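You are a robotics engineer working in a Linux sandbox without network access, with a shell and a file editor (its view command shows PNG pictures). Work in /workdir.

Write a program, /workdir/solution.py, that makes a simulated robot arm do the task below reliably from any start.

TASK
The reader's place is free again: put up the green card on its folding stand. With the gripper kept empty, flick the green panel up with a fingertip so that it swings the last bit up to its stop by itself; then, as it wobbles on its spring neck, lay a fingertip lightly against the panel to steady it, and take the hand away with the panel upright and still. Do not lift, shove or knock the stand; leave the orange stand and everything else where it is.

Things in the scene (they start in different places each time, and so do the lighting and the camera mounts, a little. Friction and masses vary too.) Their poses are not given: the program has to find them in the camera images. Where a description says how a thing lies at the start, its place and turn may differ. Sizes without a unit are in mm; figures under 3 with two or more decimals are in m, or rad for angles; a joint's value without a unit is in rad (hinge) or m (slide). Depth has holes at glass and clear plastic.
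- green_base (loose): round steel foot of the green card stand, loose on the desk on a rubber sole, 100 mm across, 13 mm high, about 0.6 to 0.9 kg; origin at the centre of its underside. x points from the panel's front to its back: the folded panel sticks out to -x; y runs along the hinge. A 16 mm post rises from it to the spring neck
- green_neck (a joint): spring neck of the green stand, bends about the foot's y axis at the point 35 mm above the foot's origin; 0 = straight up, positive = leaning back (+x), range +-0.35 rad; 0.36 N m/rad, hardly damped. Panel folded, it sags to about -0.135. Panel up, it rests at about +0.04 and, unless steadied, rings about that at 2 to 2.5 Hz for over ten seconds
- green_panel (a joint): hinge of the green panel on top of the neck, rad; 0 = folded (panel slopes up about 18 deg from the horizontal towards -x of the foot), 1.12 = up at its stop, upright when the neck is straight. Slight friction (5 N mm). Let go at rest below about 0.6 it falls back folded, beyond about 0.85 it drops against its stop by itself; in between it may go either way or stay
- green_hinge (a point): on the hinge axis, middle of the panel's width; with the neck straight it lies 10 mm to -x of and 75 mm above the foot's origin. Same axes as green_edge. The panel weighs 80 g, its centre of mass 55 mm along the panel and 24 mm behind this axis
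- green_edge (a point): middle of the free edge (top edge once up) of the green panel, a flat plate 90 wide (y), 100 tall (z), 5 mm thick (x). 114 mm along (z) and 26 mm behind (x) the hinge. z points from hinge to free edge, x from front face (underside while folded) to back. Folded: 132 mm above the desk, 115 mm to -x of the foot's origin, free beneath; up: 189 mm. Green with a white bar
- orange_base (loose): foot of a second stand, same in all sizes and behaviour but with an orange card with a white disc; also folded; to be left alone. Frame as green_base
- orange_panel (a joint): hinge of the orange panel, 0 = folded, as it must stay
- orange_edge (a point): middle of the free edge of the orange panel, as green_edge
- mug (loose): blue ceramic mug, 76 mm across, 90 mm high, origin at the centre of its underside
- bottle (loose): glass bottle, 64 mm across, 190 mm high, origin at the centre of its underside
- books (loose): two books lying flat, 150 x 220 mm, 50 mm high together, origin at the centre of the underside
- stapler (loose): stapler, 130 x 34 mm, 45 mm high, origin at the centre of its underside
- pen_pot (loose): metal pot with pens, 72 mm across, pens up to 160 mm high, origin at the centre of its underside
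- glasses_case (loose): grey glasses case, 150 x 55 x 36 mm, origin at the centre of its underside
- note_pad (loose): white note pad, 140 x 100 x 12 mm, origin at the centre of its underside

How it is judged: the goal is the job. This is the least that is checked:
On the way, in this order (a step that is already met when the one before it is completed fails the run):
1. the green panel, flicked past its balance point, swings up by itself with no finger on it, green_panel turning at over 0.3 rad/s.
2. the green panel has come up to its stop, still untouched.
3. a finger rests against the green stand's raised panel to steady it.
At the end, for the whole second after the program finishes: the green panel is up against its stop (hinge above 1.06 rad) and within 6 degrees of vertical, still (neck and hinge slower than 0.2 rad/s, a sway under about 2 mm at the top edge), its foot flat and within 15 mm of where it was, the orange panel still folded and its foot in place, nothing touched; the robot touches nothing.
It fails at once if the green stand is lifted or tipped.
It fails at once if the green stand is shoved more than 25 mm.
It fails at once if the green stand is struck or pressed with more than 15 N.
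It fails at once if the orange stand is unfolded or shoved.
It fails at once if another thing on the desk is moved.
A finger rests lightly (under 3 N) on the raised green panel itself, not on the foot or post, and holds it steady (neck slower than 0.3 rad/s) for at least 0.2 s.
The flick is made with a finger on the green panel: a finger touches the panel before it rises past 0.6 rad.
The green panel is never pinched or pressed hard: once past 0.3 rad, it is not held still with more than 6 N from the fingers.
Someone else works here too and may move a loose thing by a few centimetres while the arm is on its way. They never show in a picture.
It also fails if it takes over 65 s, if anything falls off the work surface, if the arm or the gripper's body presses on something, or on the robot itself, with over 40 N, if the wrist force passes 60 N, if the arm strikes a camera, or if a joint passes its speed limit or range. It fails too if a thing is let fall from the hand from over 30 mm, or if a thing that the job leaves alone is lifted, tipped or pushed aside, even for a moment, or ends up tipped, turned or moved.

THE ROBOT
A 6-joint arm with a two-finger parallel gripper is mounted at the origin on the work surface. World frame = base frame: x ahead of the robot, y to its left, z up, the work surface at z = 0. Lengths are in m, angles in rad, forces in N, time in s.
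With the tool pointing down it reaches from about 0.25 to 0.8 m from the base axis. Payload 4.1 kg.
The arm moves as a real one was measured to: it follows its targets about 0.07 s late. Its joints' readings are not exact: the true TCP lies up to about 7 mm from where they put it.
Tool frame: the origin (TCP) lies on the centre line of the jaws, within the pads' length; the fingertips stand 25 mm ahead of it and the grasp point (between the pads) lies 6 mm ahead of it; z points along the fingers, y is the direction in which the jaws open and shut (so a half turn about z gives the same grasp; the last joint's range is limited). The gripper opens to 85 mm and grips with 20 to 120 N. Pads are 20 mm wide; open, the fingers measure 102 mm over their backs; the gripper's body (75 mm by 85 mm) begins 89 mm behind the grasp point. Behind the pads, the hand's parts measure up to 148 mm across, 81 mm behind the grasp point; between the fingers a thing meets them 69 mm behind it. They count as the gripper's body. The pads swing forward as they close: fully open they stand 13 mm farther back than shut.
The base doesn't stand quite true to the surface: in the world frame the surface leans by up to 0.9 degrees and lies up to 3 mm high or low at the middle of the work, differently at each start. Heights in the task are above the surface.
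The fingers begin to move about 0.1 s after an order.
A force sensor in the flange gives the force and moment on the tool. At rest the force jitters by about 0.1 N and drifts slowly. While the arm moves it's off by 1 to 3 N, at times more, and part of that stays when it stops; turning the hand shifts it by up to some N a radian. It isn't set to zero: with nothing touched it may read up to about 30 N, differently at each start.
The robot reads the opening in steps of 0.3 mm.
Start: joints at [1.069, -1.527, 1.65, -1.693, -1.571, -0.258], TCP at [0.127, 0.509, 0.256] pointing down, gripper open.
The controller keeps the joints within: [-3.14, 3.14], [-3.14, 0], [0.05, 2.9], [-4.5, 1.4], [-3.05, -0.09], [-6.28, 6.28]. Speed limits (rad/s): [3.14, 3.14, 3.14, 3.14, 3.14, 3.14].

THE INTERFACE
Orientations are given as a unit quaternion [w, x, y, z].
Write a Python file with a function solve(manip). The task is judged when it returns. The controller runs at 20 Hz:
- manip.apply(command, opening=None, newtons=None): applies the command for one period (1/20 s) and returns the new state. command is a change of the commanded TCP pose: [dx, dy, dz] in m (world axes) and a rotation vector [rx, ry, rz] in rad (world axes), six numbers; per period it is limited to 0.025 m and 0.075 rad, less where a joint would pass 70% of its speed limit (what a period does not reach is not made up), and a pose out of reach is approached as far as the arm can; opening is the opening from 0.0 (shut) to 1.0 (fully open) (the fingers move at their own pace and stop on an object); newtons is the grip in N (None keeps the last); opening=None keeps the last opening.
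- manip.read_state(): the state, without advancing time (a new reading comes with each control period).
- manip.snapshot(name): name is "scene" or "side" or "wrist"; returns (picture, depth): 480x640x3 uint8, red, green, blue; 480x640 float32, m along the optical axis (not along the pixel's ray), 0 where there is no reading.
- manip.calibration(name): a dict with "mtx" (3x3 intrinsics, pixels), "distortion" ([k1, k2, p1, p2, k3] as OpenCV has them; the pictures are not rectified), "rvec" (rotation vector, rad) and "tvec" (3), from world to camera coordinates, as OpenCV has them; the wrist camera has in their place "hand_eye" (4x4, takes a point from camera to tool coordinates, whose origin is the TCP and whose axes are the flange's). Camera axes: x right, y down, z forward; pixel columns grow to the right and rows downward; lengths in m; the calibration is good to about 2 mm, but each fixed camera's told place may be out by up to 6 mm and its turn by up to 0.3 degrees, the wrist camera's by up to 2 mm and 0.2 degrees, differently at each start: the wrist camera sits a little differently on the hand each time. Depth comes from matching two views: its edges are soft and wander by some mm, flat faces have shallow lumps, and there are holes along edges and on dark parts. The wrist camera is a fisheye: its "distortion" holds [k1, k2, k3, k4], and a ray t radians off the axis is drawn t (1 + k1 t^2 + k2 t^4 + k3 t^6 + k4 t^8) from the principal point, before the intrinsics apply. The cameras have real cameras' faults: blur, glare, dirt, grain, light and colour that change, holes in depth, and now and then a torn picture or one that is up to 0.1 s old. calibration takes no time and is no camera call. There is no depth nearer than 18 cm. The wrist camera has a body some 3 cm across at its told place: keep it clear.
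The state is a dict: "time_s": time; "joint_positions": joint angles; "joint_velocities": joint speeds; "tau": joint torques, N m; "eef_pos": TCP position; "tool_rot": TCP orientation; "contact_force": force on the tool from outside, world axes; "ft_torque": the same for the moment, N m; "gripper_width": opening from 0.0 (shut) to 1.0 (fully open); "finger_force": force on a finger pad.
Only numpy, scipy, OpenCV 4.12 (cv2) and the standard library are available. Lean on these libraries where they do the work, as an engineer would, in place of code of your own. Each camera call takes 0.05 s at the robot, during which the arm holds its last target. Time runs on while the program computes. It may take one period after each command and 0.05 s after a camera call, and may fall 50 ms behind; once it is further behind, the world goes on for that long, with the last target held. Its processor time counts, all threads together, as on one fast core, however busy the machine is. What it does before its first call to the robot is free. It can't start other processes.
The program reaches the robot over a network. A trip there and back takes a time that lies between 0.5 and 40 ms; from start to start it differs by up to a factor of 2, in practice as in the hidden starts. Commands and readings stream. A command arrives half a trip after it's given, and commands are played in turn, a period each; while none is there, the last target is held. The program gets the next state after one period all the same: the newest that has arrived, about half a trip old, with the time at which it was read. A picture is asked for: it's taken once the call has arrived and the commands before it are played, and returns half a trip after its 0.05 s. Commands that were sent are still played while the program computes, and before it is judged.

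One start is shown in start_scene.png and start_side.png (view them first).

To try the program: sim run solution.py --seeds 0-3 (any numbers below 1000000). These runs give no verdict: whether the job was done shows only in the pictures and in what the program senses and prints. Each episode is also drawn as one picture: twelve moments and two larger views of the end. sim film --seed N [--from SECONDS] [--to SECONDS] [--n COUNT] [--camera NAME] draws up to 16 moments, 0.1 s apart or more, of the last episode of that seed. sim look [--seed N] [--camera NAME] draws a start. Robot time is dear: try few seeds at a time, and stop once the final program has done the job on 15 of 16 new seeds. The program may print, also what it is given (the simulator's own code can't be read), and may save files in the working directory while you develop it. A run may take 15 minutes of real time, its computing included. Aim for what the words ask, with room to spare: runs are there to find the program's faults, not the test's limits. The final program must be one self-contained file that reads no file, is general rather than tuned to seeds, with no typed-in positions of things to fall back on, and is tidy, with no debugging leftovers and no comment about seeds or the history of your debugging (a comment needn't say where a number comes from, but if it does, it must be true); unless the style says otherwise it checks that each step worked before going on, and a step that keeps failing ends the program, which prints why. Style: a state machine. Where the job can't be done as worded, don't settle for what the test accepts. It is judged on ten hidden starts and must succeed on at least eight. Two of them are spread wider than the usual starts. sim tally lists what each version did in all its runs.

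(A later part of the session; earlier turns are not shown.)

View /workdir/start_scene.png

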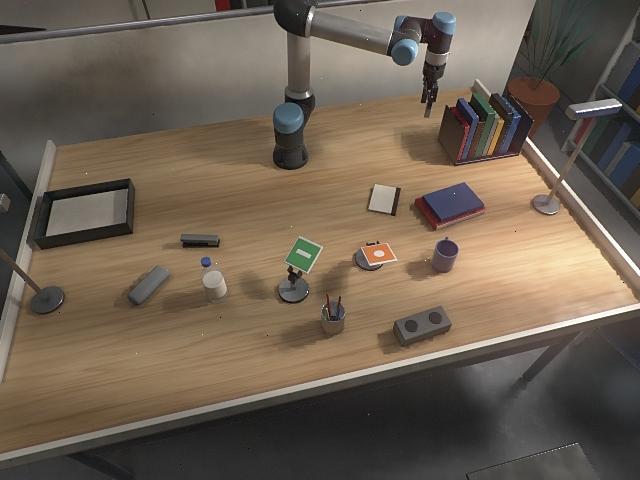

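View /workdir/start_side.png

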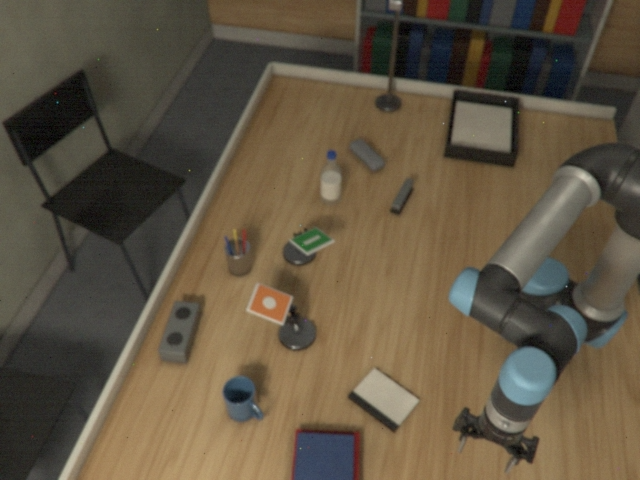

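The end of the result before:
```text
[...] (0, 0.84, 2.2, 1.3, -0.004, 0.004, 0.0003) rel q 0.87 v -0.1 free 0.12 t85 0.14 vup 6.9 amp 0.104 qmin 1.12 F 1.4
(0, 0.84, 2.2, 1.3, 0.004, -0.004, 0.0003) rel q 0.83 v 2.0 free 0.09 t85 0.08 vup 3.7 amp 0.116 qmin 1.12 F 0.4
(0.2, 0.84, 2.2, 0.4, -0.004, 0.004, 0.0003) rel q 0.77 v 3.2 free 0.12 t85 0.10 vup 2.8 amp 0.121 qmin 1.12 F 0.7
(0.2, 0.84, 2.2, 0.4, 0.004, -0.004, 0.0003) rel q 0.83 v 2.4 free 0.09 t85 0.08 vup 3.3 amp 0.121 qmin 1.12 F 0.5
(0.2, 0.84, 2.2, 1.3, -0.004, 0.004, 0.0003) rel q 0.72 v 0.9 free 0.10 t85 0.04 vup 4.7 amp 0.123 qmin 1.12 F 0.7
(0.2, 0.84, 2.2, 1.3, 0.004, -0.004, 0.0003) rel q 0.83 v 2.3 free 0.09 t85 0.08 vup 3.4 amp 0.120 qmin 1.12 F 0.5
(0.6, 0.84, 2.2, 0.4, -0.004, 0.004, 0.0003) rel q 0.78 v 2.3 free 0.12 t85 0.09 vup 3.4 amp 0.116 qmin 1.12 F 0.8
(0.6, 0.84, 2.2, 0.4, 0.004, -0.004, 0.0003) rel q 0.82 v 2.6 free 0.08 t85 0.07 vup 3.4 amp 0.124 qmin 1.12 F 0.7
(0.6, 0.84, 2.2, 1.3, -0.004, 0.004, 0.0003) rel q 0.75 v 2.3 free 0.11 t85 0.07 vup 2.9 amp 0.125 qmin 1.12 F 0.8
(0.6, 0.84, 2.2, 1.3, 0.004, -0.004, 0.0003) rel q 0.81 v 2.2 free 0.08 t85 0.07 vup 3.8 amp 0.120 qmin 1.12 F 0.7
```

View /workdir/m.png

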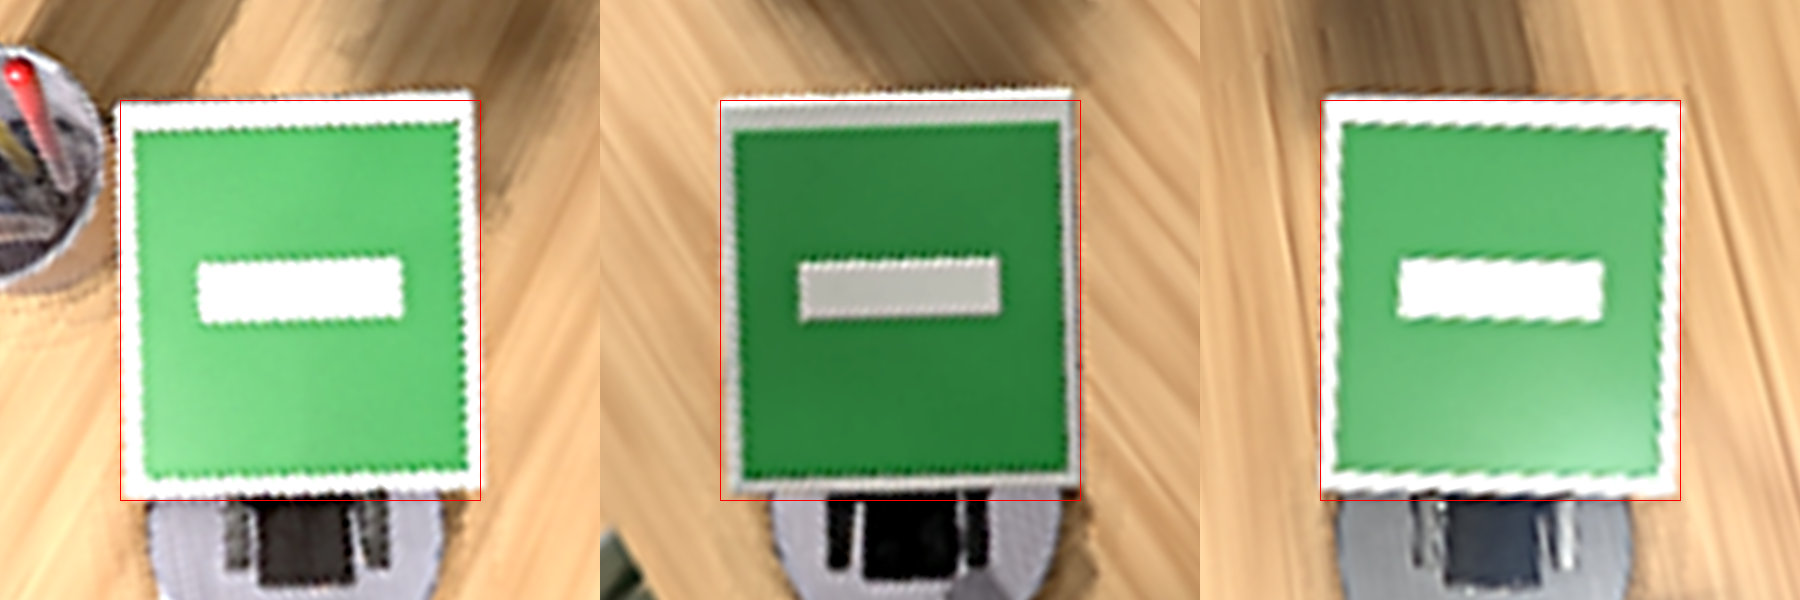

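```bash
cd /workdir; cat > solution.py <<'E'
"""Flick the green card up on its folding stand, then steady it with a fingertip.

The fixed cameras find the card roughly; the wrist camera measures it and what
stands near it. The shut fingers go under the card's free edge, sweep it to about
its balance point and stop short. A fingertip then leans the wobbling card back
a little and lets it return so slowly that it does not ring again.

The stand's frame: origin under the foot, x from the card's front to its back,
y along the hinge, z up. Lengths in m, angles in rad.
"""
import itertools
from collections import Counter, namedtuple

import cv2
import numpy as np
from scipy.spatial import cKDTree
from scipy.spatial.transform import Rotation

PERIOD = 0.05
TIME_LIMIT = 58.0

# The stand. Points on the panel are (behind, along), measured from the hinge.
NECK_HEIGHT = 0.035
HINGE_FROM_NECK = (-0.010, 0.040)
HINGE_STOP = 1.12
NECK_FOLDED, NECK_UP = -0.135, 0.04
FRONT_EDGE = (0.0235, 0.114)
FIELD_ON_BACK, FIELD_ON_FRONT = (0.029, 0.062), (0.023, 0.062)
FIELD_SIZE = np.array([0.087, 0.081])      # the green print inside the white rim
FOLDED_SLOPE = np.radians(18)

# The shut hand, in the tool frame.
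FINGERTIP = np.array([0.010, 0.0, 0.025])  # the tips' corner on the camera's side
HAND_BOXES = np.array([                    # lower and upper corners
    [[-0.011, -0.009, -0.015], [0.011, 0.009, 0.025]],
    [[-0.015, -0.022, -0.030], [0.015, 0.022, -0.005]],
    [[-0.020, -0.045, -0.055], [0.020, 0.045, -0.025]],
    [[-0.020, -0.070, -0.115], [0.020, 0.070, -0.050]],
    [[-0.040, -0.045, -0.200], [0.040, 0.045, -0.080]],
    [[0.040, -0.030, -0.185], [0.095, 0.010, -0.145]]])

# The arm: UR5e link lengths, with the tool's length added to the last.
D1, A2, A3, D4, D5, D6 = 0.1625, 0.425, 0.3922, 0.1333, 0.0997, 0.2831
JOINTS_LOW = np.array([-3.0, -3.0, 0.3, -4.3, -2.5, -6.0])
JOINTS_HIGH = np.array([3.0, -0.1, 2.5, 1.2, -0.6, 6.0])
MAX_JOINT_SPEED = 1.9

# The moves.
TRAVEL_HEIGHT = 0.29    # TCP height when crossing the desk
HOVER_HEIGHT = 0.225    # fingertip height that clears everything near the stands
UNDERLAP = 0.014        # how far the fingertip reaches past the free edge
FLICK_START, FLICK_END = 0.05, 0.83    # hinge angles
FLICK_RATE = 2.0        # rad/s
TOUCH_DEPTH = 0.020     # the steadying fingertip lies this far below the top edge
NECK_CLEAR, NECK_HELD, NECK_FREE = -0.16, 0.15, -0.01
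STILL_SWAY = 0.0008     # amplitude at the top edge that counts as still
GOOD_CLEARANCE, MIN_CLEARANCE = 0.035, 0.008

Pose = namedtuple("Pose", "pos rot")
# How the hand meets the card: tilt towards the card's back, lean along the
# hinge, and the fingertip's offset from the middle of the edge.
Stance = namedtuple("Stance", "tilt lean offset")


class Abort(Exception):
    """The job cannot go on."""


# ---------------------------------------------------------------- geometry

def pitched(angle, point):
    """An (x, z) point turned backwards about the y axis, as a 3-vector."""
    c, s = np.cos(angle), np.sin(angle)
    return np.array([c * point[0] + s * point[1], 0.0, c * point[1] - s * point[0]])


def panel_point(neck, hinge, point):
    """Where a point of the panel lies in the stand's frame."""
    return ([0.0, 0.0, NECK_HEIGHT] + pitched(neck, HINGE_FROM_NECK)
            + pitched(neck + hinge - HINGE_STOP, point))


def to_local(frame, points):
    return (points - frame.pos) @ frame.rot.as_matrix()


def wrap(angle):
    return (angle + np.pi) % (2 * np.pi) - np.pi


def joints_for(pose):
    """Inverse kinematics on the arm's starting branch; None if not well within reach."""
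    x_axis, y_axis, z_axis = pose.rot.as_matrix().T
    wrist = pose.pos - D6 * z_axis
    radius = np.hypot(wrist[0], wrist[1])
    if radius < 0.27:
        return None
    q1 = np.arctan2(wrist[1], wrist[0]) - np.arcsin(D4 / radius)
    outward = np.array([np.cos(q1), np.sin(q1), 0.0])
    across = np.array([-np.sin(q1), np.cos(q1), 0.0])
    q5 = -np.arccos(z_axis @ across)
    q6 = np.arctan2(-x_axis @ across, -y_axis @ across)
    link5 = np.cross(across, z_axis)
    link5 /= -np.linalg.norm(link5)
    joint4 = wrist - D5 * link5
    r, h = joint4 @ outward, joint4[2] - D1
    cos3 = (r * r + h * h - A2 * A2 - A3 * A3) / (2 * A2 * A3)
    if abs(cos3) > 1:
        return None
    q3 = np.arccos(cos3)
    q2 = -np.arctan2(h, r) - np.arctan2(A3 * np.sin(q3), A2 + A3 * cos3)
    q4 = -np.pi / 2 - np.arctan2(link5[2], link5 @ outward) - q2 - q3
    q = np.array([q1, q2, q3, q4, q5, q6])
    return q if np.all((q > JOINTS_LOW) & (q < JOINTS_HIGH)) else None


def clearance(pose, obstacles):
    """The least distance from the hand to any obstacle point."""
    if not len(obstacles):
        return np.inf
    points = to_local(pose, obstacles)[:, None]
    outside = np.maximum(HAND_BOXES[:, 0] - points, points - HAND_BOXES[:, 1]).clip(0)
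    return np.linalg.norm(outside, axis=-1).min()


class Route:
    """The hand's poses for one stand and one stance."""

    def __init__(self, stand, stance):
        self.stand, self.stance = stand, stance
        self.rot = stand.rot * Rotation.from_euler(
            "YX", [-stance.tilt, np.pi + stance.lean])
        self.ready = self.at_edge(NECK_FOLDED - 0.07, 0.0)
        self.poised = Pose(self.ready.pos - self.rot.apply([0, 0, 0.035]), self.rot)
        self.hover = self.fingertip_at([-0.125, 0.0, HOVER_HEIGHT])

    def fingertip_at(self, point):
        tip = self.stand.pos + self.stand.rot.apply(np.add(point, [0, self.stance.offset, 0]))
        return Pose(tip - self.rot.apply(FINGERTIP), self.rot)

    def at_edge(self, neck, hinge, reach=UNDERLAP):
        """Touching the panel: the pads on its edge or, once it is steep, the tips on its face."""
        slant = min(self.stance.tilt, HINGE_STOP - neck - hinge)
        return self.fingertip_at(panel_point(neck, hinge, FRONT_EDGE)
                                 + pitched(-slant, (0.0, -reach)))

    def take_up(self):
        """From just short of the edge, slowly take the panel's weight off the sagging neck."""
        return [self.at_edge(min(s, 0.0), max(s, 0.0))
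                for s in np.linspace(NECK_FOLDED - 0.07, FLICK_START, 17)]

    def flick(self, end=FLICK_END):
        """Speed up along the edge's arc, stop dead and draw back from the swing."""
        count = round((end - FLICK_START) / (FLICK_RATE * PERIOD) + 1.5)
        progress = np.cumsum(np.minimum(np.arange(1, count + 1) / 4, 1.0))
        sweep = [self.at_edge(0.0, hinge)
                 for hinge in FLICK_START + (end - FLICK_START) * progress / progress[-1]]
        back = self.stand.rot.apply([-1.0, 0.0, 0.0])
        return sweep + [Pose(sweep[-1].pos + back * d, self.rot)
                        for d in (0.0, 0.003, 0.008, 0.014, 0.019, 0.022)]

    def on_raised(self, neck):
        return self.at_edge(neck, HINGE_STOP, TOUCH_DEPTH)

    def leaning(self, neck_from, neck_to, rate):
        """Follow the raised panel's face from one neck angle to another at `rate` rad/s."""
        count = int(abs(neck_to - neck_from) / (rate * PERIOD)) + 2
        return [self.on_raised(n) for n in np.linspace(neck_from, neck_to, count)]

    def room(self, obstacles):
        """The route's clearance from obstacles, or -1 if the arm cannot follow it."""
        flick = self.flick()
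        poses = flick + [self.hover, self.poised, self.ready, self.on_raised(NECK_HELD),
                         Pose((self.hover.pos + self.poised.pos) / 2, self.rot)]
        joints = [joints_for(pose) for pose in poses]
        if any(q is None for q in joints):
            return -1.0
        if np.abs(wrap(np.diff(joints[:len(flick)], axis=0))).max() > MAX_JOINT_SPEED * PERIOD:
            return -1.0
        return min(clearance(pose, obstacles) for pose in flick[::3] + poses[len(flick):])


def plan_route(stand, obstacles):
    """The most natural stance that has room to spare, else the one with the most room."""
    def awkwardness(stance):
        return abs(stance.tilt - 0.45) + abs(stance.lean) + 5 * abs(stance.offset)

    stances = itertools.product((0.55, 0.45, 0.3, 0.15, 0.0), (0.0, 0.3, -0.3), (0.0, 0.022, -0.022))
    best, best_score = None, -np.inf
    for stance in sorted(map(Stance._make, stances), key=awkwardness):
        route = Route(stand, stance)
        room = route.room(obstacles)
        score = min(room, GOOD_CLEARANCE) - 0.01 * awkwardness(stance)
        if room >= MIN_CLEARANCE and score > best_score:
            best, best_score = route, score
        if room >= GOOD_CLEARANCE:
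            break
    return best


# ------------------------------------------------------------------ vision

def greenness(picture):
    red, green, blue = cv2.split(picture.astype(np.float32))
    return (green - np.maximum(red, blue)) / (green + 20)


def blobs(mask, min_area):
    """The mask's connected parts, largest first."""
    _, labels, stats, _ = cv2.connectedComponentsWithStats(mask.astype(np.uint8))
    areas = stats[1:, cv2.CC_STAT_AREA]
    return [labels == k + 1 for k in np.argsort(-areas)[:8] if areas[k] >= min_area]


def spot_cards(picture, depth, calibration):
    """Places in a fixed camera's view where something green could be the folded card."""
    rotation = cv2.Rodrigues(np.asarray(calibration["rvec"], float))[0]
    places = []
    for blob in blobs((greenness(picture) > 0.06) & (depth > 0), 40) :
        rows, cols = np.nonzero(blob)
        flat = cv2.undistortPoints(np.c_[cols, rows].astype(np.float32)[:, None],
                                   calibration["mtx"], calibration["distortion"])[:, 0]
        points = (np.c_[flat, np.ones(len(flat))] * depth[blob][:, None]
                  - np.ravel(calibration["tvec"])) @ rotation
        low, centre, high = np.percentile(points, [10, 50, 90], axis=0)
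        if (0.08 < centre[2] < 0.15 and high[2] < 0.165 and 0.025 < (high - low)[:2].min()
                and (high - low)[:2].max() < 0.14 and 0.25 < np.hypot(*centre[:2]) < 0.9):
            places.append(centre)
    return places


class WristView:
    """One wrist picture, with its rays and depth points in the world frame."""

    def __init__(self, picture, depth, origin, rays):
        self.green, self.depth, self.origin, self.rays = greenness(picture), depth, origin, rays
        self.points = origin + rays * depth[..., None]

    def green_field(self, centre, radius):
        """Mask of the largest green patch seen within `radius` of the point `centre`."""
        sight = centre - self.origin
        along = self.rays @ (sight / np.linalg.norm(sight)) / np.linalg.norm(self.rays, axis=-1)
        cone = along > np.cos(np.arctan2(radius, np.linalg.norm(sight)))
        rough = blobs(cone & (self.green > 0.07), 150)
        if not rough:
            return None
        fine = blobs(rough[0] & (self.green > 0.35 * np.median(self.green[rough[0]])), 150)
        return fine[0] if fine else None

    def folded_stand(self, centre):
        """(x, y, z, yaw) of the stand, from a folded card near `centre`; None if none shows."""
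        field = self.green_field(centre, 0.16)
        if field is None:
            return None
        inner = cv2.erode(field.astype(np.uint8), np.ones((5, 5), np.uint8)) > 0
        points = self.points[inner & (self.depth > 0)]
        if len(points) < 150:
            return None
        kept = points
        for _ in range(2):
            middle = kept.mean(axis=0)
            normal = np.linalg.svd(kept - middle, full_matrices=False)[2][2]
            errors = np.abs((points - middle) @ normal)
            kept = points[errors <= np.percentile(errors, 90)]
        normal = normal * np.sign(normal[2])
        if abs(np.arccos(normal[2]) - FOLDED_SLOPE) > 0.15:
            return None

        # The slope tells front from back; the print's outline gives the exact place and turn.
        sideways = np.cross([0, 0, 1], normal) / np.hypot(normal[0], normal[1])
        axes = np.array([np.cross(sideways, normal), sideways])
        rays = self.rays[field]
        hits = self.origin + rays * ((middle - self.origin) @ normal / (rays @ normal))[:, None]
        place, size, angle = cv2.minAreaRect(((hits - middle) @ axes.T).astype(np.float32))
        quarters = round(angle / 90)
        turn = np.radians(angle - 90 * quarters)
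        size = np.roll(size, quarters)
        if np.abs(size - FIELD_SIZE).max() > 0.012 or abs(turn) > 0.3:
            return None
        hinge_axis = np.array([-np.sin(turn), np.cos(turn)]) @ axes
        yaw = np.arctan2(-hinge_axis[0], hinge_axis[1])
        offset = Rotation.from_euler("z", yaw).apply(panel_point(NECK_FOLDED, 0.0, FIELD_ON_BACK))
        return np.r_[middle + np.array(place) @ axes - offset, yaw]

    def sway(self, stand):
        """How far the card's middle is behind its upright place; None if it does not show."""
        upright = panel_point(NECK_UP, HINGE_STOP, FIELD_ON_FRONT)
        field = self.green_field(stand.pos + stand.rot.apply(upright), 0.09)
        if field is None:
            return None
        field = cv2.dilate(field.astype(np.uint8), np.ones((3, 3), np.uint8)) > 0
        ray = stand.rot.inv().apply(self.green[field].clip(0) @ self.rays[field])
        eye = to_local(stand, self.origin)
        return eye[0] + ray[0] * (upright[2] - eye[2]) / ray[2] - upright[0]

    def obstacles(self, stand):
        """Points filling whatever stands near the green stand and is tall enough to matter."""
        near = cv2.morphologyEx((self.depth < 0.21).astype(np.uint8), cv2.MORPH_OPEN,
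                                np.ones((5, 5), np.uint8))
        labels = cv2.connectedComponents(near)[1]
        hand = (labels == labels[-40, labels.shape[1] // 2]) & (near > 0)
        usable = (cv2.dilate(hand.astype(np.uint8), np.ones((9, 9), np.uint8)) == 0) & (self.depth > 0)
        points = self.points[usable & (self.points[..., 2] > 0.06)]
        x, y, z = to_local(stand, points).T
        own = (x > -0.128) & (x < 0.05) & (np.abs(y) < 0.054) & (z < 0.145)
        points = points[~own & (np.hypot(x + 0.1, y) < 0.28) & (z > 0.08) & (z < 0.205)]
        if not len(points):
            return points
        points = points[cKDTree(points).query_ball_point(points, 0.006, return_length=True) >= 5]
        # Depth misses glass and parts of pens, so a high point stands for a wide column.
        high = points[points[:, 2] - stand.pos[2] > 0.17]
        skirt = [high + [0.018 * np.cos(a), 0.018 * np.sin(a), -drop]
                 for a in np.arange(6) * np.pi / 3 for drop in (0.04, 0.07)]
        return np.unique(np.round(np.vstack([points] + skirt) / 0.005), axis=0) * 0.005


class WristCamera:
    def __init__(self, manip):
        self.manip = manip
        calibration = manip.calibration("wrist")
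        self.hand_eye = np.asarray(calibration["hand_eye"])
        matrix = np.asarray(calibration["mtx"])
        drawn = (np.dstack(np.meshgrid(np.arange(640), np.arange(480))) - matrix[:2, 2]) / np.diag(matrix)[:2]
        radius = np.linalg.norm(drawn, axis=-1).clip(1e-9)
        angles = np.linspace(0, 1.35, 300)
        radii = angles * np.polyval(np.r_[calibration["distortion"][::-1], 1], angles ** 2)
        scale = np.tan(np.interp(radius, radii, angles)) / radius
        self.rays = np.dstack([drawn * scale[..., None], np.ones_like(radius)]).astype(np.float32)
        self.in_view = radius < radii[-1]

    def views(self, tool, count):
        """`count` pictures in quick succession, with the tool at rest at the pose `tool`."""
        shots = [self.manip.snapshot("wrist") for _ in range(count)]
        origin = (tool.pos + tool.rot.apply(self.hand_eye[:3, 3])).astype(np.float32)
        rays = self.rays @ (tool.rot.as_matrix() @ self.hand_eye[:3, :3]).T.astype(np.float32)
        return [WristView(picture, depth * self.in_view, origin, rays) for picture, depth in shots]


# ------------------------------------------------------------------ motion

class Arm:
    """Streams poses to the controller with the gripper shut."""

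    def __init__(self, manip):
        self.manip = manip
        self.state = manip.read_state()
        self.pose = self.measured()

    def measured(self):
        return Pose(np.array(self.state["eef_pos"]),
                    Rotation.from_quat(self.state["tool_rot"], scalar_first=True))

    def follow(self, poses):
        """Play the poses, one per period."""
        for pose in poses:
            change = np.r_[pose.pos - self.pose.pos, (pose.rot * self.pose.rot.inv()).as_rotvec()]
            self.state = self.manip.apply(change, opening=0.0, newtons=20)
            self.pose = pose

    def hold(self, seconds):
        self.follow([self.pose] * round(seconds / PERIOD))

    def settle(self):
        """Come to rest and check that the arm is where it was sent."""
        self.hold(0.25)
        for _ in range(20):
            if np.abs(self.state["joint_velocities"]).max() < 0.01:
                break
            self.hold(PERIOD)
        sent, self.pose = self.pose, self.measured()
        if np.linalg.norm(sent.pos - self.pose.pos) > 0.01:
            raise Abort("the arm did not reach the pose it was sent to")

    @staticmethod
    def easing(seconds):
        """Smooth progress from 0 to 1 whose top speed would cover the way in `seconds`."""
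        count = max(int(seconds * np.pi / 2 / PERIOD) + 1, 5)
        return (1 - np.cos(np.pi * np.arange(1, count + 1) / count)) / 2

    def slide(self, pos, speed):
        """Move in a straight line without turning."""
        start, way = self.pose, pos - self.pose.pos
        self.follow([Pose(start.pos + s * way, start.rot)
                     for s in self.easing(np.linalg.norm(way) / speed)])

    def travel(self, goal):
        """Swing round the base to `goal`, keeping the last joint near the middle of its range."""
        joints = joints_for(goal)
        if joints is None:
            raise Abort("the green stand is out of the arm's reach")
        start = self.pose
        spin = np.array([0, 0, joints[5] - self.state["joint_positions"][5]])
        turn = (goal.rot * Rotation.from_rotvec(-spin) * start.rot.inv()).as_rotvec()
        begin, end = (np.array([np.hypot(*p[:2]), np.arctan2(p[1], p[0]), p[2]])
                      for p in (start.pos, goal.pos))
        seconds = max(np.linalg.norm(goal.pos - start.pos) / 0.35,
                      (np.linalg.norm(turn) + abs(spin[2])) / 1.35, 0.3)
        poses = []
        for s in self.easing(seconds):
            radius, bearing, height = begin + s * (end - begin)
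            poses.append(Pose(np.array([radius * np.cos(bearing), radius * np.sin(bearing), height]),
                              Rotation.from_rotvec(s * turn) * start.rot * Rotation.from_rotvec(s * spin)))
        self.follow(poses)
        self.settle()


# ----------------------------------------------------------- state machine

class Job:
    """Each state is a method that does one step, checks it and returns the next state."""

    MAX_VISITS = {"survey": 3, "look": 4, "flick": 3, "steady": 3}

    def __init__(self, manip):
        self.manip = manip
        self.camera = WristCamera(manip)
        self.arm = Arm(manip)
        self.visits = Counter()
        self.card = None        # middle of the folded card, as last seen
        self.route = None
        self.obstacles = None
        self.setback = "none"

    def run(self):
        state = self.survey
        while state is not None:
            name = state.__name__
            self.visits[name] += 1
            if self.visits[name] > self.MAX_VISITS.get(name, np.inf):
                raise Abort(f"too many tries at '{name}' (last setback: {self.setback})")
            if self.manip.read_state()["time_s"] > TIME_LIMIT:
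                raise Abort(f"out of time before '{name}' (last setback: {self.setback})")
            state = state()

    def retry(self, state, why):
        self.setback = why
        print(f"{why}: back to '{state.__name__}'")
        return state

    def measure_stand(self):
        """The stand's frame from the median of a few wrist pictures (or None), and a picture."""
        views = self.camera.views(self.arm.pose, 4)
        fits = [fit for fit in (view.folded_stand(self.card) for view in views) if fit is not None]
        if len(fits) < 2:
            return None, views[-1]
        fits = np.array(fits)
        fits[:, 3] = np.unwrap(fits[:, 3])
        fit = np.median(fits, axis=0)
        stand = Pose(fit[:3], Rotation.from_euler("z", fit[3]))
        self.card = stand.pos + stand.rot.apply(panel_point(NECK_FOLDED, 0.0, FIELD_ON_BACK))
        return stand, views[-1]

    def refine_route(self, stand):
        """Take over a new measurement; False if the stand is not where the route has it."""
        if stand is None:
            return False
        route = Route(stand, self.route.stance)
        if (np.linalg.norm(route.ready.pos - self.route.ready.pos) > 0.008
                or (route.rot * self.route.rot.inv()).magnitude() > 0.08):
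            return False
        self.route = route
        return True

    def watch_card(self, count):
        """(mean offset, amplitude) of the raised card's sway at its top edge, or None."""
        views = self.camera.views(self.arm.pose, count)
        sways = [s for s in (view.sway(self.route.stand) for view in views) if s is not None]
        if len(sways) < count / 2:
            return None
        lever = [panel_point(NECK_UP, HINGE_STOP, point)[2] - NECK_HEIGHT
                 for point in (FRONT_EDGE, FIELD_ON_FRONT)]
        low, high = np.percentile(sways, [12, 88]) * lever[0] / lever[1]
        return (high + low) / 2, (high - low) / 2

    def go_to_hover(self):
        self.arm.slide(self.route.hover.pos, 0.2)
        self.arm.settle()

    def survey(self):
        """Find the green card roughly with the fixed cameras."""
        if self.visits["survey"] == 1:
            self.arm.slide(np.r_[self.arm.pose.pos[:2], TRAVEL_HEIGHT], 0.2)
        for name in ("scene", "side") * 2:
            places = spot_cards(*self.manip.snapshot(name), self.manip.calibration(name))
            if places:
                self.card = places[0]
                return self.look
        return self.retry(self.survey, "no folded green card in the fixed cameras' pictures")

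    def look(self):
        """Measure the stand and its neighbours from above, and plan the route."""
        bearing = np.arctan2(self.card[1], self.card[0])
        radius = max(np.hypot(*self.card[:2]) - 0.14, 0.32)
        self.arm.travel(Pose(np.array([radius * np.cos(bearing), radius * np.sin(bearing), TRAVEL_HEIGHT]),
                             Rotation.from_euler("ZX", [bearing, np.pi])))
        stand, view = self.measure_stand()
        if stand is None:
            return self.retry(self.survey, "no folded green card in the wrist pictures")
        self.obstacles = view.obstacles(stand)
        self.route = plan_route(stand, self.obstacles)
        if self.route is None:
            return self.retry(self.look, "no free way to the card's edge")
        return self.hover

    def hover(self):
        """Take up the stance above the edge and check that nothing was moved meanwhile."""
        self.arm.travel(self.route.hover)
        stand, view = self.measure_stand()
        if not self.refine_route(stand):
            return self.retry(self.look, "the green stand has moved")
        obstacles = np.vstack([self.obstacles, view.obstacles(stand)])
        if self.route.room(obstacles) < min(self.route.room(self.obstacles) - 0.005, 0.02):
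            self.obstacles = obstacles
            self.route = plan_route(stand, obstacles)
            if self.route is None:
                return self.retry(self.look, "no free way to the card's edge")
            return self.retry(self.hover, "something stands close to the route")
        return self.descend

    def descend(self):
        """Come down to just above the edge and measure once more from there."""
        self.arm.slide(self.route.poised.pos, 0.12)
        self.arm.settle()
        if self.refine_route(self.measure_stand()[0]):
            return self.flick
        self.go_to_hover()
        return self.retry(self.look, "the green stand has moved")

    def flick(self):
        """Flick the panel, a little farther at each new try, and see that it is up."""
        self.arm.travel(self.route.poised)
        self.arm.slide(self.route.ready.pos, 0.1)
        self.arm.follow(self.route.take_up() + self.route.flick(FLICK_END + 0.05 * (self.visits["flick"] - 1)))
        self.go_to_hover()
        sway = self.watch_card(8)
        if sway is not None and abs(sway[0]) < 0.02:
            return self.steady
        if self.measure_stand()[0] is not None:
            return self.retry(self.hover, "the panel is still folded")
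        return self.retry(self.flick, "the panel did not reach its stop")

    def steady(self):
        """Lean the wobbling panel back with a fingertip, let it return slowly, and see that it is still."""
        route = self.route
        self.arm.slide(route.on_raised(NECK_CLEAR).pos, 0.18)
        self.arm.follow(route.leaning(NECK_CLEAR, NECK_HELD, 0.16))
        self.arm.hold(1.0)
        self.arm.follow(route.leaning(NECK_HELD, NECK_FREE, 0.04) + route.leaning(NECK_FREE, NECK_CLEAR, 0.2))
        self.go_to_hover()
        sway = self.watch_card(14)
        if sway is None or abs(sway[0]) > 0.02:
            raise Abort("the panel is not seen upright after steadying")
        if sway[1] > STILL_SWAY:
            return self.retry(self.steady, f"the panel still sways by {sway[1] * 1000:.1f} mm")
        print(f"done: the green card is up and sways by {sway[1] * 1000:.1f} mm")
        return None


def solve(manip):
    try:
        Job(manip).run()
    except Abort as reason:
        print(f"gave up: {reason}")
E
cat > off.py <<'E'
import pickle,glob,time,numpy as np,cv2
from solution import *
def fk(q):
    d=[.1625,0,0,.1333,.0997,.2831];a=[0,-.425,-.3922,0,0,0];al=[np.pi/2,0,0,np.pi/2,-np.pi/2,0];T=np.diag([-1.,-1,1,1])
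    for i in range(6):
        c,s=np.cos(q[i]),np.sin(q[i]);ca,sa=np.cos(al[i]),np.sin(al[i])
        T=T@np.array([[c,-s*ca,s*sa,a[i]*c],[s,c*ca,-c*sa,a[i]*s],[0,sa,ca,d[i]],[0,0,0,1]])
    return Pose(T[:3,3],Rotation.from_matrix(T[:3,:3])*Rotation.from_euler('z',-np.pi/2))
q0=np.array([1.069,-1.527,1.65,-1.693,-1.571,-.258])
for k in range(4):
    q=q0+k*np.random.uniform(-.15,.15,6);print(q.round(3),joints_for(fk(q)))
for f in sorted(glob.glob('data/g_*')):
    d=pickle.load(open(f,'rb'));print(f,[np.round(spot_cards(*d[c][0],d[c][1]),3).tolist() for c in('scene','side')])
class M:
    def calibration(s,n):return d['cal']
    def snapshot(s,n):return shot
for f in sorted(glob.glob('data/w_*')):
    d=pickle.load(open(f,'rb'));cam=WristCamera(M())
    for shot,s in d['w']:
        t=time.time();v=cam.views(Pose(s['eef_pos'],Rotation.from_quat(s['tool_rot'],scalar_first=True)),1)[0]
        fit=v.folded_stand(d['c']);t1=time.time();st=Pose(fit[:3],Rotation.from_euler('z',fit[3]));ob=v.obstacles(st);t2=time.time()
        r=plan_route(st,ob);print(fit.round(4),len(ob),r.stance,r.room(ob),np.round([t1-t,t2-t1,time.time()-t2],3))
for rad in(.35,.4,.45,.55,.62,.66,.7,.75):
    o=[]
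    for y in np.radians(np.arange(0,360,30)):
        r=plan_route(Pose(np.array([rad,0,0]),Rotation.from_euler('z',y)),np.zeros((0,3)));o.append(r and r.stance[:2])
    print(rad,o)
E
python3 off.py
```

```text
[ 1.069 -1.527  1.65  -1.693 -1.571 -0.258] [ 1.069 -1.527  1.65  -1.693 -1.571 -0.258]
[ 1.176 -1.594  1.624 -1.837 -1.556 -0.33 ] [ 1.17604755 -1.59429691  1.62367268 -1.83653115 -1.55610209 -0.33014105]
[ 1.232 -1.37   1.839 -1.689 -1.422 -0.062] [ 1.23223766 -1.36963758  1.83948558 -1.68871115 -1.42160374 -0.06170834]
[ 1.422 -1.486  2.084 -2.035 -1.377 -0.168] [ 1.42157068 -1.48556184  2.0844135  -2.03469685 -1.37672999 -0.16763253]
data/g_108777.pkl [[[0.532, 0.262, 0.127]], [[0.531, 0.268, 0.116]]]
data/g_119099.pkl [[[0.666, 0.052, 0.13]], [[0.665, 0.054, 0.115]]]
data/g_127927.pkl [[[0.46, -0.16, 0.118]], [[0.45, -0.158, 0.12]]]
data/g_95875.pkl [[[0.508, -0.172, 0.112]], [[0.505, -0.164, 0.122]]]
data/g_96092.pkl [[[0.623, -0.25, 0.115]], [[0.624, -0.236, 0.116]]]
data/g_96190.pkl [[[0.638, 0.161, 0.121]], [[0.643, 0.166, 0.122]]]
[0.6371 0.1026 0.0033 2.1214] 617 Stance(tilt=0.45, lean=0.0, offset=0.022) 0.037042320963146476 [0.019 0.006 0.011]
[0.6374 0.1027 0.0034 2.1183] 694 Stance(tilt=0.45, lean=0.0, offset=0.022) 0.03709728300159646 [0.018 0.007 0.012]
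[ 4.6810e-01 -2.2940e-01  1.4000e-03 -2.1963e+00] 448 Stance(tilt=0.45, lean=0.0, offset=0.0) 0.06305498656343163 [0.014 0.005 0.005]
[ 4.6800e-01 -2.2930e-01  1.3000e-03 -2.2009e+00] 465 Stance(tilt=0.45, lean=0.0, offset=0.0) 0.06680154815485259 [0.014 0.005 0.005]
[0.6523 0.2145 0.0052 1.3555] 725 Stance(tilt=0.45, lean=0.0, offset=0.0) 0.036411919440755836 [0.014 0.006 0.006]
[0.6523 0.2147 0.0052 1.3558] 826 Stance(tilt=0.45, lean=0.0, offset=0.0) 0.03653312380666551 [0.014 0.007 0.007]
0.35 [None, (0.45, 0.3), (0.45, 0.0), (0.45, 0.0), (0.45, 0.0), (0.45, 0.0), (0.45, 0.0), (0.45, 0.0), (0.45, 0.0), (0.45, 0.0), (0.45, 0.0), (0.45, -0.3)]
0.4 [(0.0, 0.3), (0.45, 0.3), (0.45, 0.0), (0.45, 0.0), (0.45, 0.0), (0.45, 0.0), (0.45, 0.0), (0.45, 0.0), (0.45, 0.0), (0.45, 0.0), (0.45, 0.0), (0.45, -0.3)]
0.45 [(0.0, 0.0), (0.45, 0.0), (0.45, 0.0), (0.45, 0.0), (0.45, 0.0), (0.45, 0.0), (0.45, 0.0), (0.45, 0.0), (0.45, 0.0), (0.45, 0.0), (0.45, 0.0), (0.3, 0.0)]
0.55 [(0.3, 0.0), (0.45, 0.0), (0.45, 0.0), (0.45, 0.0), (0.45, 0.0), (0.45, 0.0), (0.3, 0.0), (0.45, 0.0), (0.45, 0.0), (0.45, 0.0), (0.45, 0.0), (0.45, 0.0)]
0.62 [(0.45, 0.0), (0.45, 0.0), (0.45, 0.0), (0.45, 0.0), (0.45, 0.0), (0.3, 0.0), (0.15, 0.0), (0.3, 0.0), (0.45, 0.0), (0.45, 0.0), (0.45, 0.0), (0.45, 0.0)]
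0.66 [(0.45, 0.0), (0.45, 0.0), (0.45, 0.0), (0.45, 0.0), (0.45, 0.0), (0.15, 0.0), (0.0, 0.0), (0.15, 0.0), (0.45, 0.0), (0.45, 0.0), (0.45, 0.0), (0.45, 0.0)]
0.7 [(0.45, 0.0), (0.45, 0.0), (0.45, 0.0), (0.45, 0.0), (0.3, 0.0), (0.0, 0.0), None, (0.0, 0.0), (0.3, 0.0), (0.45, 0.0), (0.45, 0.0), (0.45, 0.0)]
0.75 [(0.45, 0.0), (0.45, 0.0), (0.45, 0.0), (0.45, 0.0), (0.45, -0.3), (0.0, -0.3), None, (0.0, 0.3), (0.45, 0.3), (0.45, 0.0), (0.45, 0.0), (0.45, 0.0)]
```

```bash
cd /workdir; sed -i 's/40) :/40):/; s/if radius < 0.27:/if radius < 0.24:/' solution.py
cat > wrap.txt <<'E'

import pickle
_solve=solve
class Spy:
    def __init__(s,m): s.m=m;s.shots=[];s.log=[]
    def __getattr__(s,n): return getattr(s.m,n)
    def snapshot(s,n):
        r=s.m.snapshot(n);s.shots.append((n,s.m.read_state(),r));return r
    def apply(s,*a,**k):
        r=s.m.apply(*a,**k);s.log.append(r);return r
def traced(f):
    def g(self):
        print('%.1f %s'%(self.manip.read_state()['time_s'],f.__name__),end=' | ');r=f(self)
        if f.__name__ in('look','hover','descend') and self.route: print(self.route.stand.pos.round(4),self.route.stand.rot.as_rotvec()[2].round(3),tuple(self.route.stance),'room %.3f'%self.route.room(self.obstacles),end='')
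        print();return r
    g.__name__=f.__name__;return g
for n in('survey','look','hover','descend','flick','steady'): setattr(Job,n,traced(getattr(Job,n)))
_sw=WristView.sway
def sw(self,st):
    r=_sw(self,st);print(None if r is None else '%.1f'%(r*1e3),end=' ');return r
WristView.sway=sw
def solve(m):
    s=Spy(m);_solve(s)
    pickle.dump(dict(shots=s.shots,log=s.log,cal=m.calibration('wrist')),open('data/r_%d.pkl'%int(abs(m.calibration('scene')['tvec'][0])*1e6),'wb'))
E
cat solution.py wrap.txt > dbg.py; sim run dbg.py --seeds 0-1
```

```text
seed 0: stopped at 25.05 s: the program stopped with an error, or used up its computing time (25.05 s, 0.67 s of it while the program computed)
  peaks (forces smoothed over 0.04 s; joint_speed as a share of its limit): {'wrist_N': 2.99, 'joint_speed': 0.41}
  printed:
    Traceback (most recent call last):
      File "/workdir/dbg.py", line 587, in solve
        pickle.dump(dict(shots=s.shots,log=s.log,cal=m.calibration('wrist')),open('data/r_%d.pkl'%int(abs(m.calibration('scene')['tvec'][0])*1e6),'wb'))
        ~~~~~~~~~~~^^^^^^^^^^^^^^^^^^^^^^^^^^^^^^^^^^^^^^^^^^^^^^^^^^^^^^^^^^^^^^^^^^^^^^^^^^^^^^^^^^^^^^^^^^^^^^^^^^^^^^^^^^^^^^^^^^^^^^^^^^^^^^^^^^^^^
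    OSError: [Errno 27] File too large
    0.0 survey | 
    0.4 look | [0.4787 0.2434 0.0085] -2.935 (0.45, 0.0, 0.0) room 0.093
    2.9 hover | [0.4806 0.2494 0.0056] -2.937 (0.45, 0.0, 0.0) room 0.087
    7.3 descend | [0.4806 0.2496 0.0059] -2.935 (0.45, 0.0, 0.0) room 0.087
    9.0 flick | 14.2 15.4 6.8 -5.2 -6.0 4.0 13.7 15.4 
    13.6 steady | 6.1 6.0 6.0 6.2 6.4 6.2 6.0 5.9 6.0 6.3 6.4 6.3 6.1 5.9 done: the green card is up and sways by 0.3 mm
seed 1: stopped at 24.08 s: the program stopped with an error, or used up its computing time (24.08 s, 0.6 s of it while the program computed)
  peaks (forces smoothed over 0.04 s; joint_speed as a share of its limit): {'wrist_N': 2.96, 'joint_speed': 0.34}
  printed:
    Traceback (most recent call last):
      File "/workdir/dbg.py", line 587, in solve
        pickle.dump(dict(shots=s.shots,log=s.log,cal=m.calibration('wrist')),open('data/r_%d.pkl'%int(abs(m.calibration('scene')['tvec'][0])*1e6),'wb'))
        ~~~~~~~~~~~^^^^^^^^^^^^^^^^^^^^^^^^^^^^^^^^^^^^^^^^^^^^^^^^^^^^^^^^^^^^^^^^^^^^^^^^^^^^^^^^^^^^^^^^^^^^^^^^^^^^^^^^^^^^^^^^^^^^^^^^^^^^^^^^^^^^^
    OSError: [Errno 27] File too large
    0.0 survey | 
    0.4 look | [ 0.4562 -0.0986  0.0063] 1.546 (0.45, 0.0, 0.0) room 0.181
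    3.9 hover | [ 0.4587 -0.1017  0.0039] 1.546 (0.45, 0.0, 0.0) room 0.176
    7.6 descend | [ 0.4585 -0.1013  0.0034] 1.548 (0.45, 0.0, 0.0) room 0.176
    9.3 flick | None None None None None None None None the panel did not reach its stop: back to 'flick'
    
    14.2 flick | None None None None None None None None the panel did not reach its stop: back to 'flick'
    
    19.1 flick | None None None None None None None None the panel did not reach its stop: back to 'flick'
    
    gave up: too many tries at 'flick' (last setback: the panel did not reach its stop)
seed 0 drawn, picture: /workdir/pics/film_11_0.png
seed 1 drawn, picture: /workdir/pics/film_11_1.png
2 run
```

View /workdir/pics/film_11_1.png

```bash
cd /workdir; rm data/r_*; sim film --seed 0 --from 10.2 --to 11.7 --n 16; sim film --seed 1 --from 10.5 --to 13.5 --n 16 --camera wrist
```

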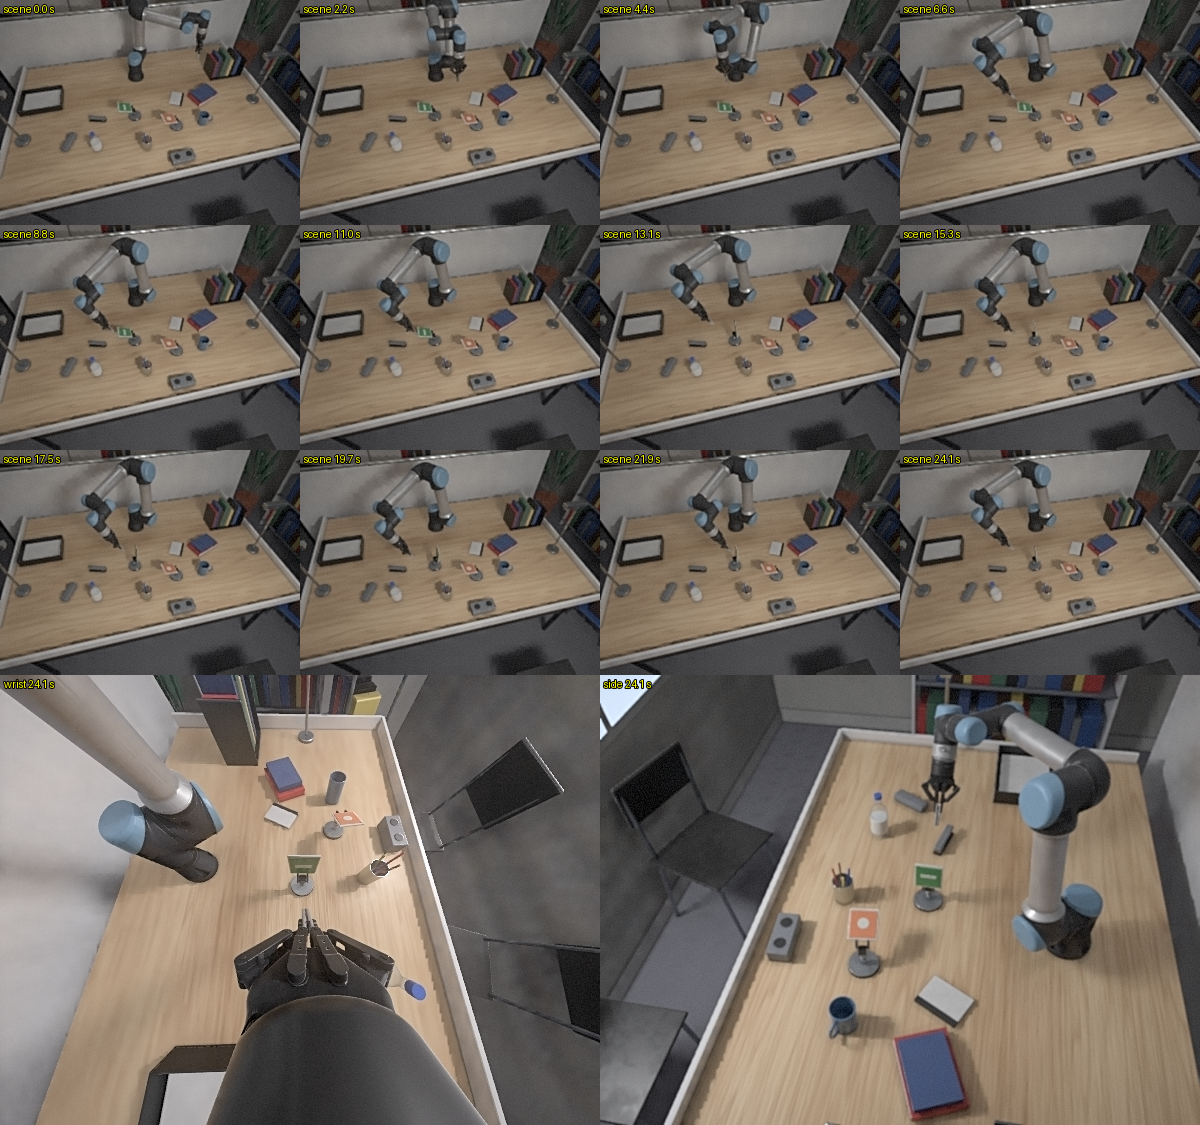

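```text
picture: /workdir/pics/part_0_0.png
picture: /workdir/pics/part_1_1.png
```

View /workdir/pics/part_1_1.png

View /workdir/pics/part_0_0.png

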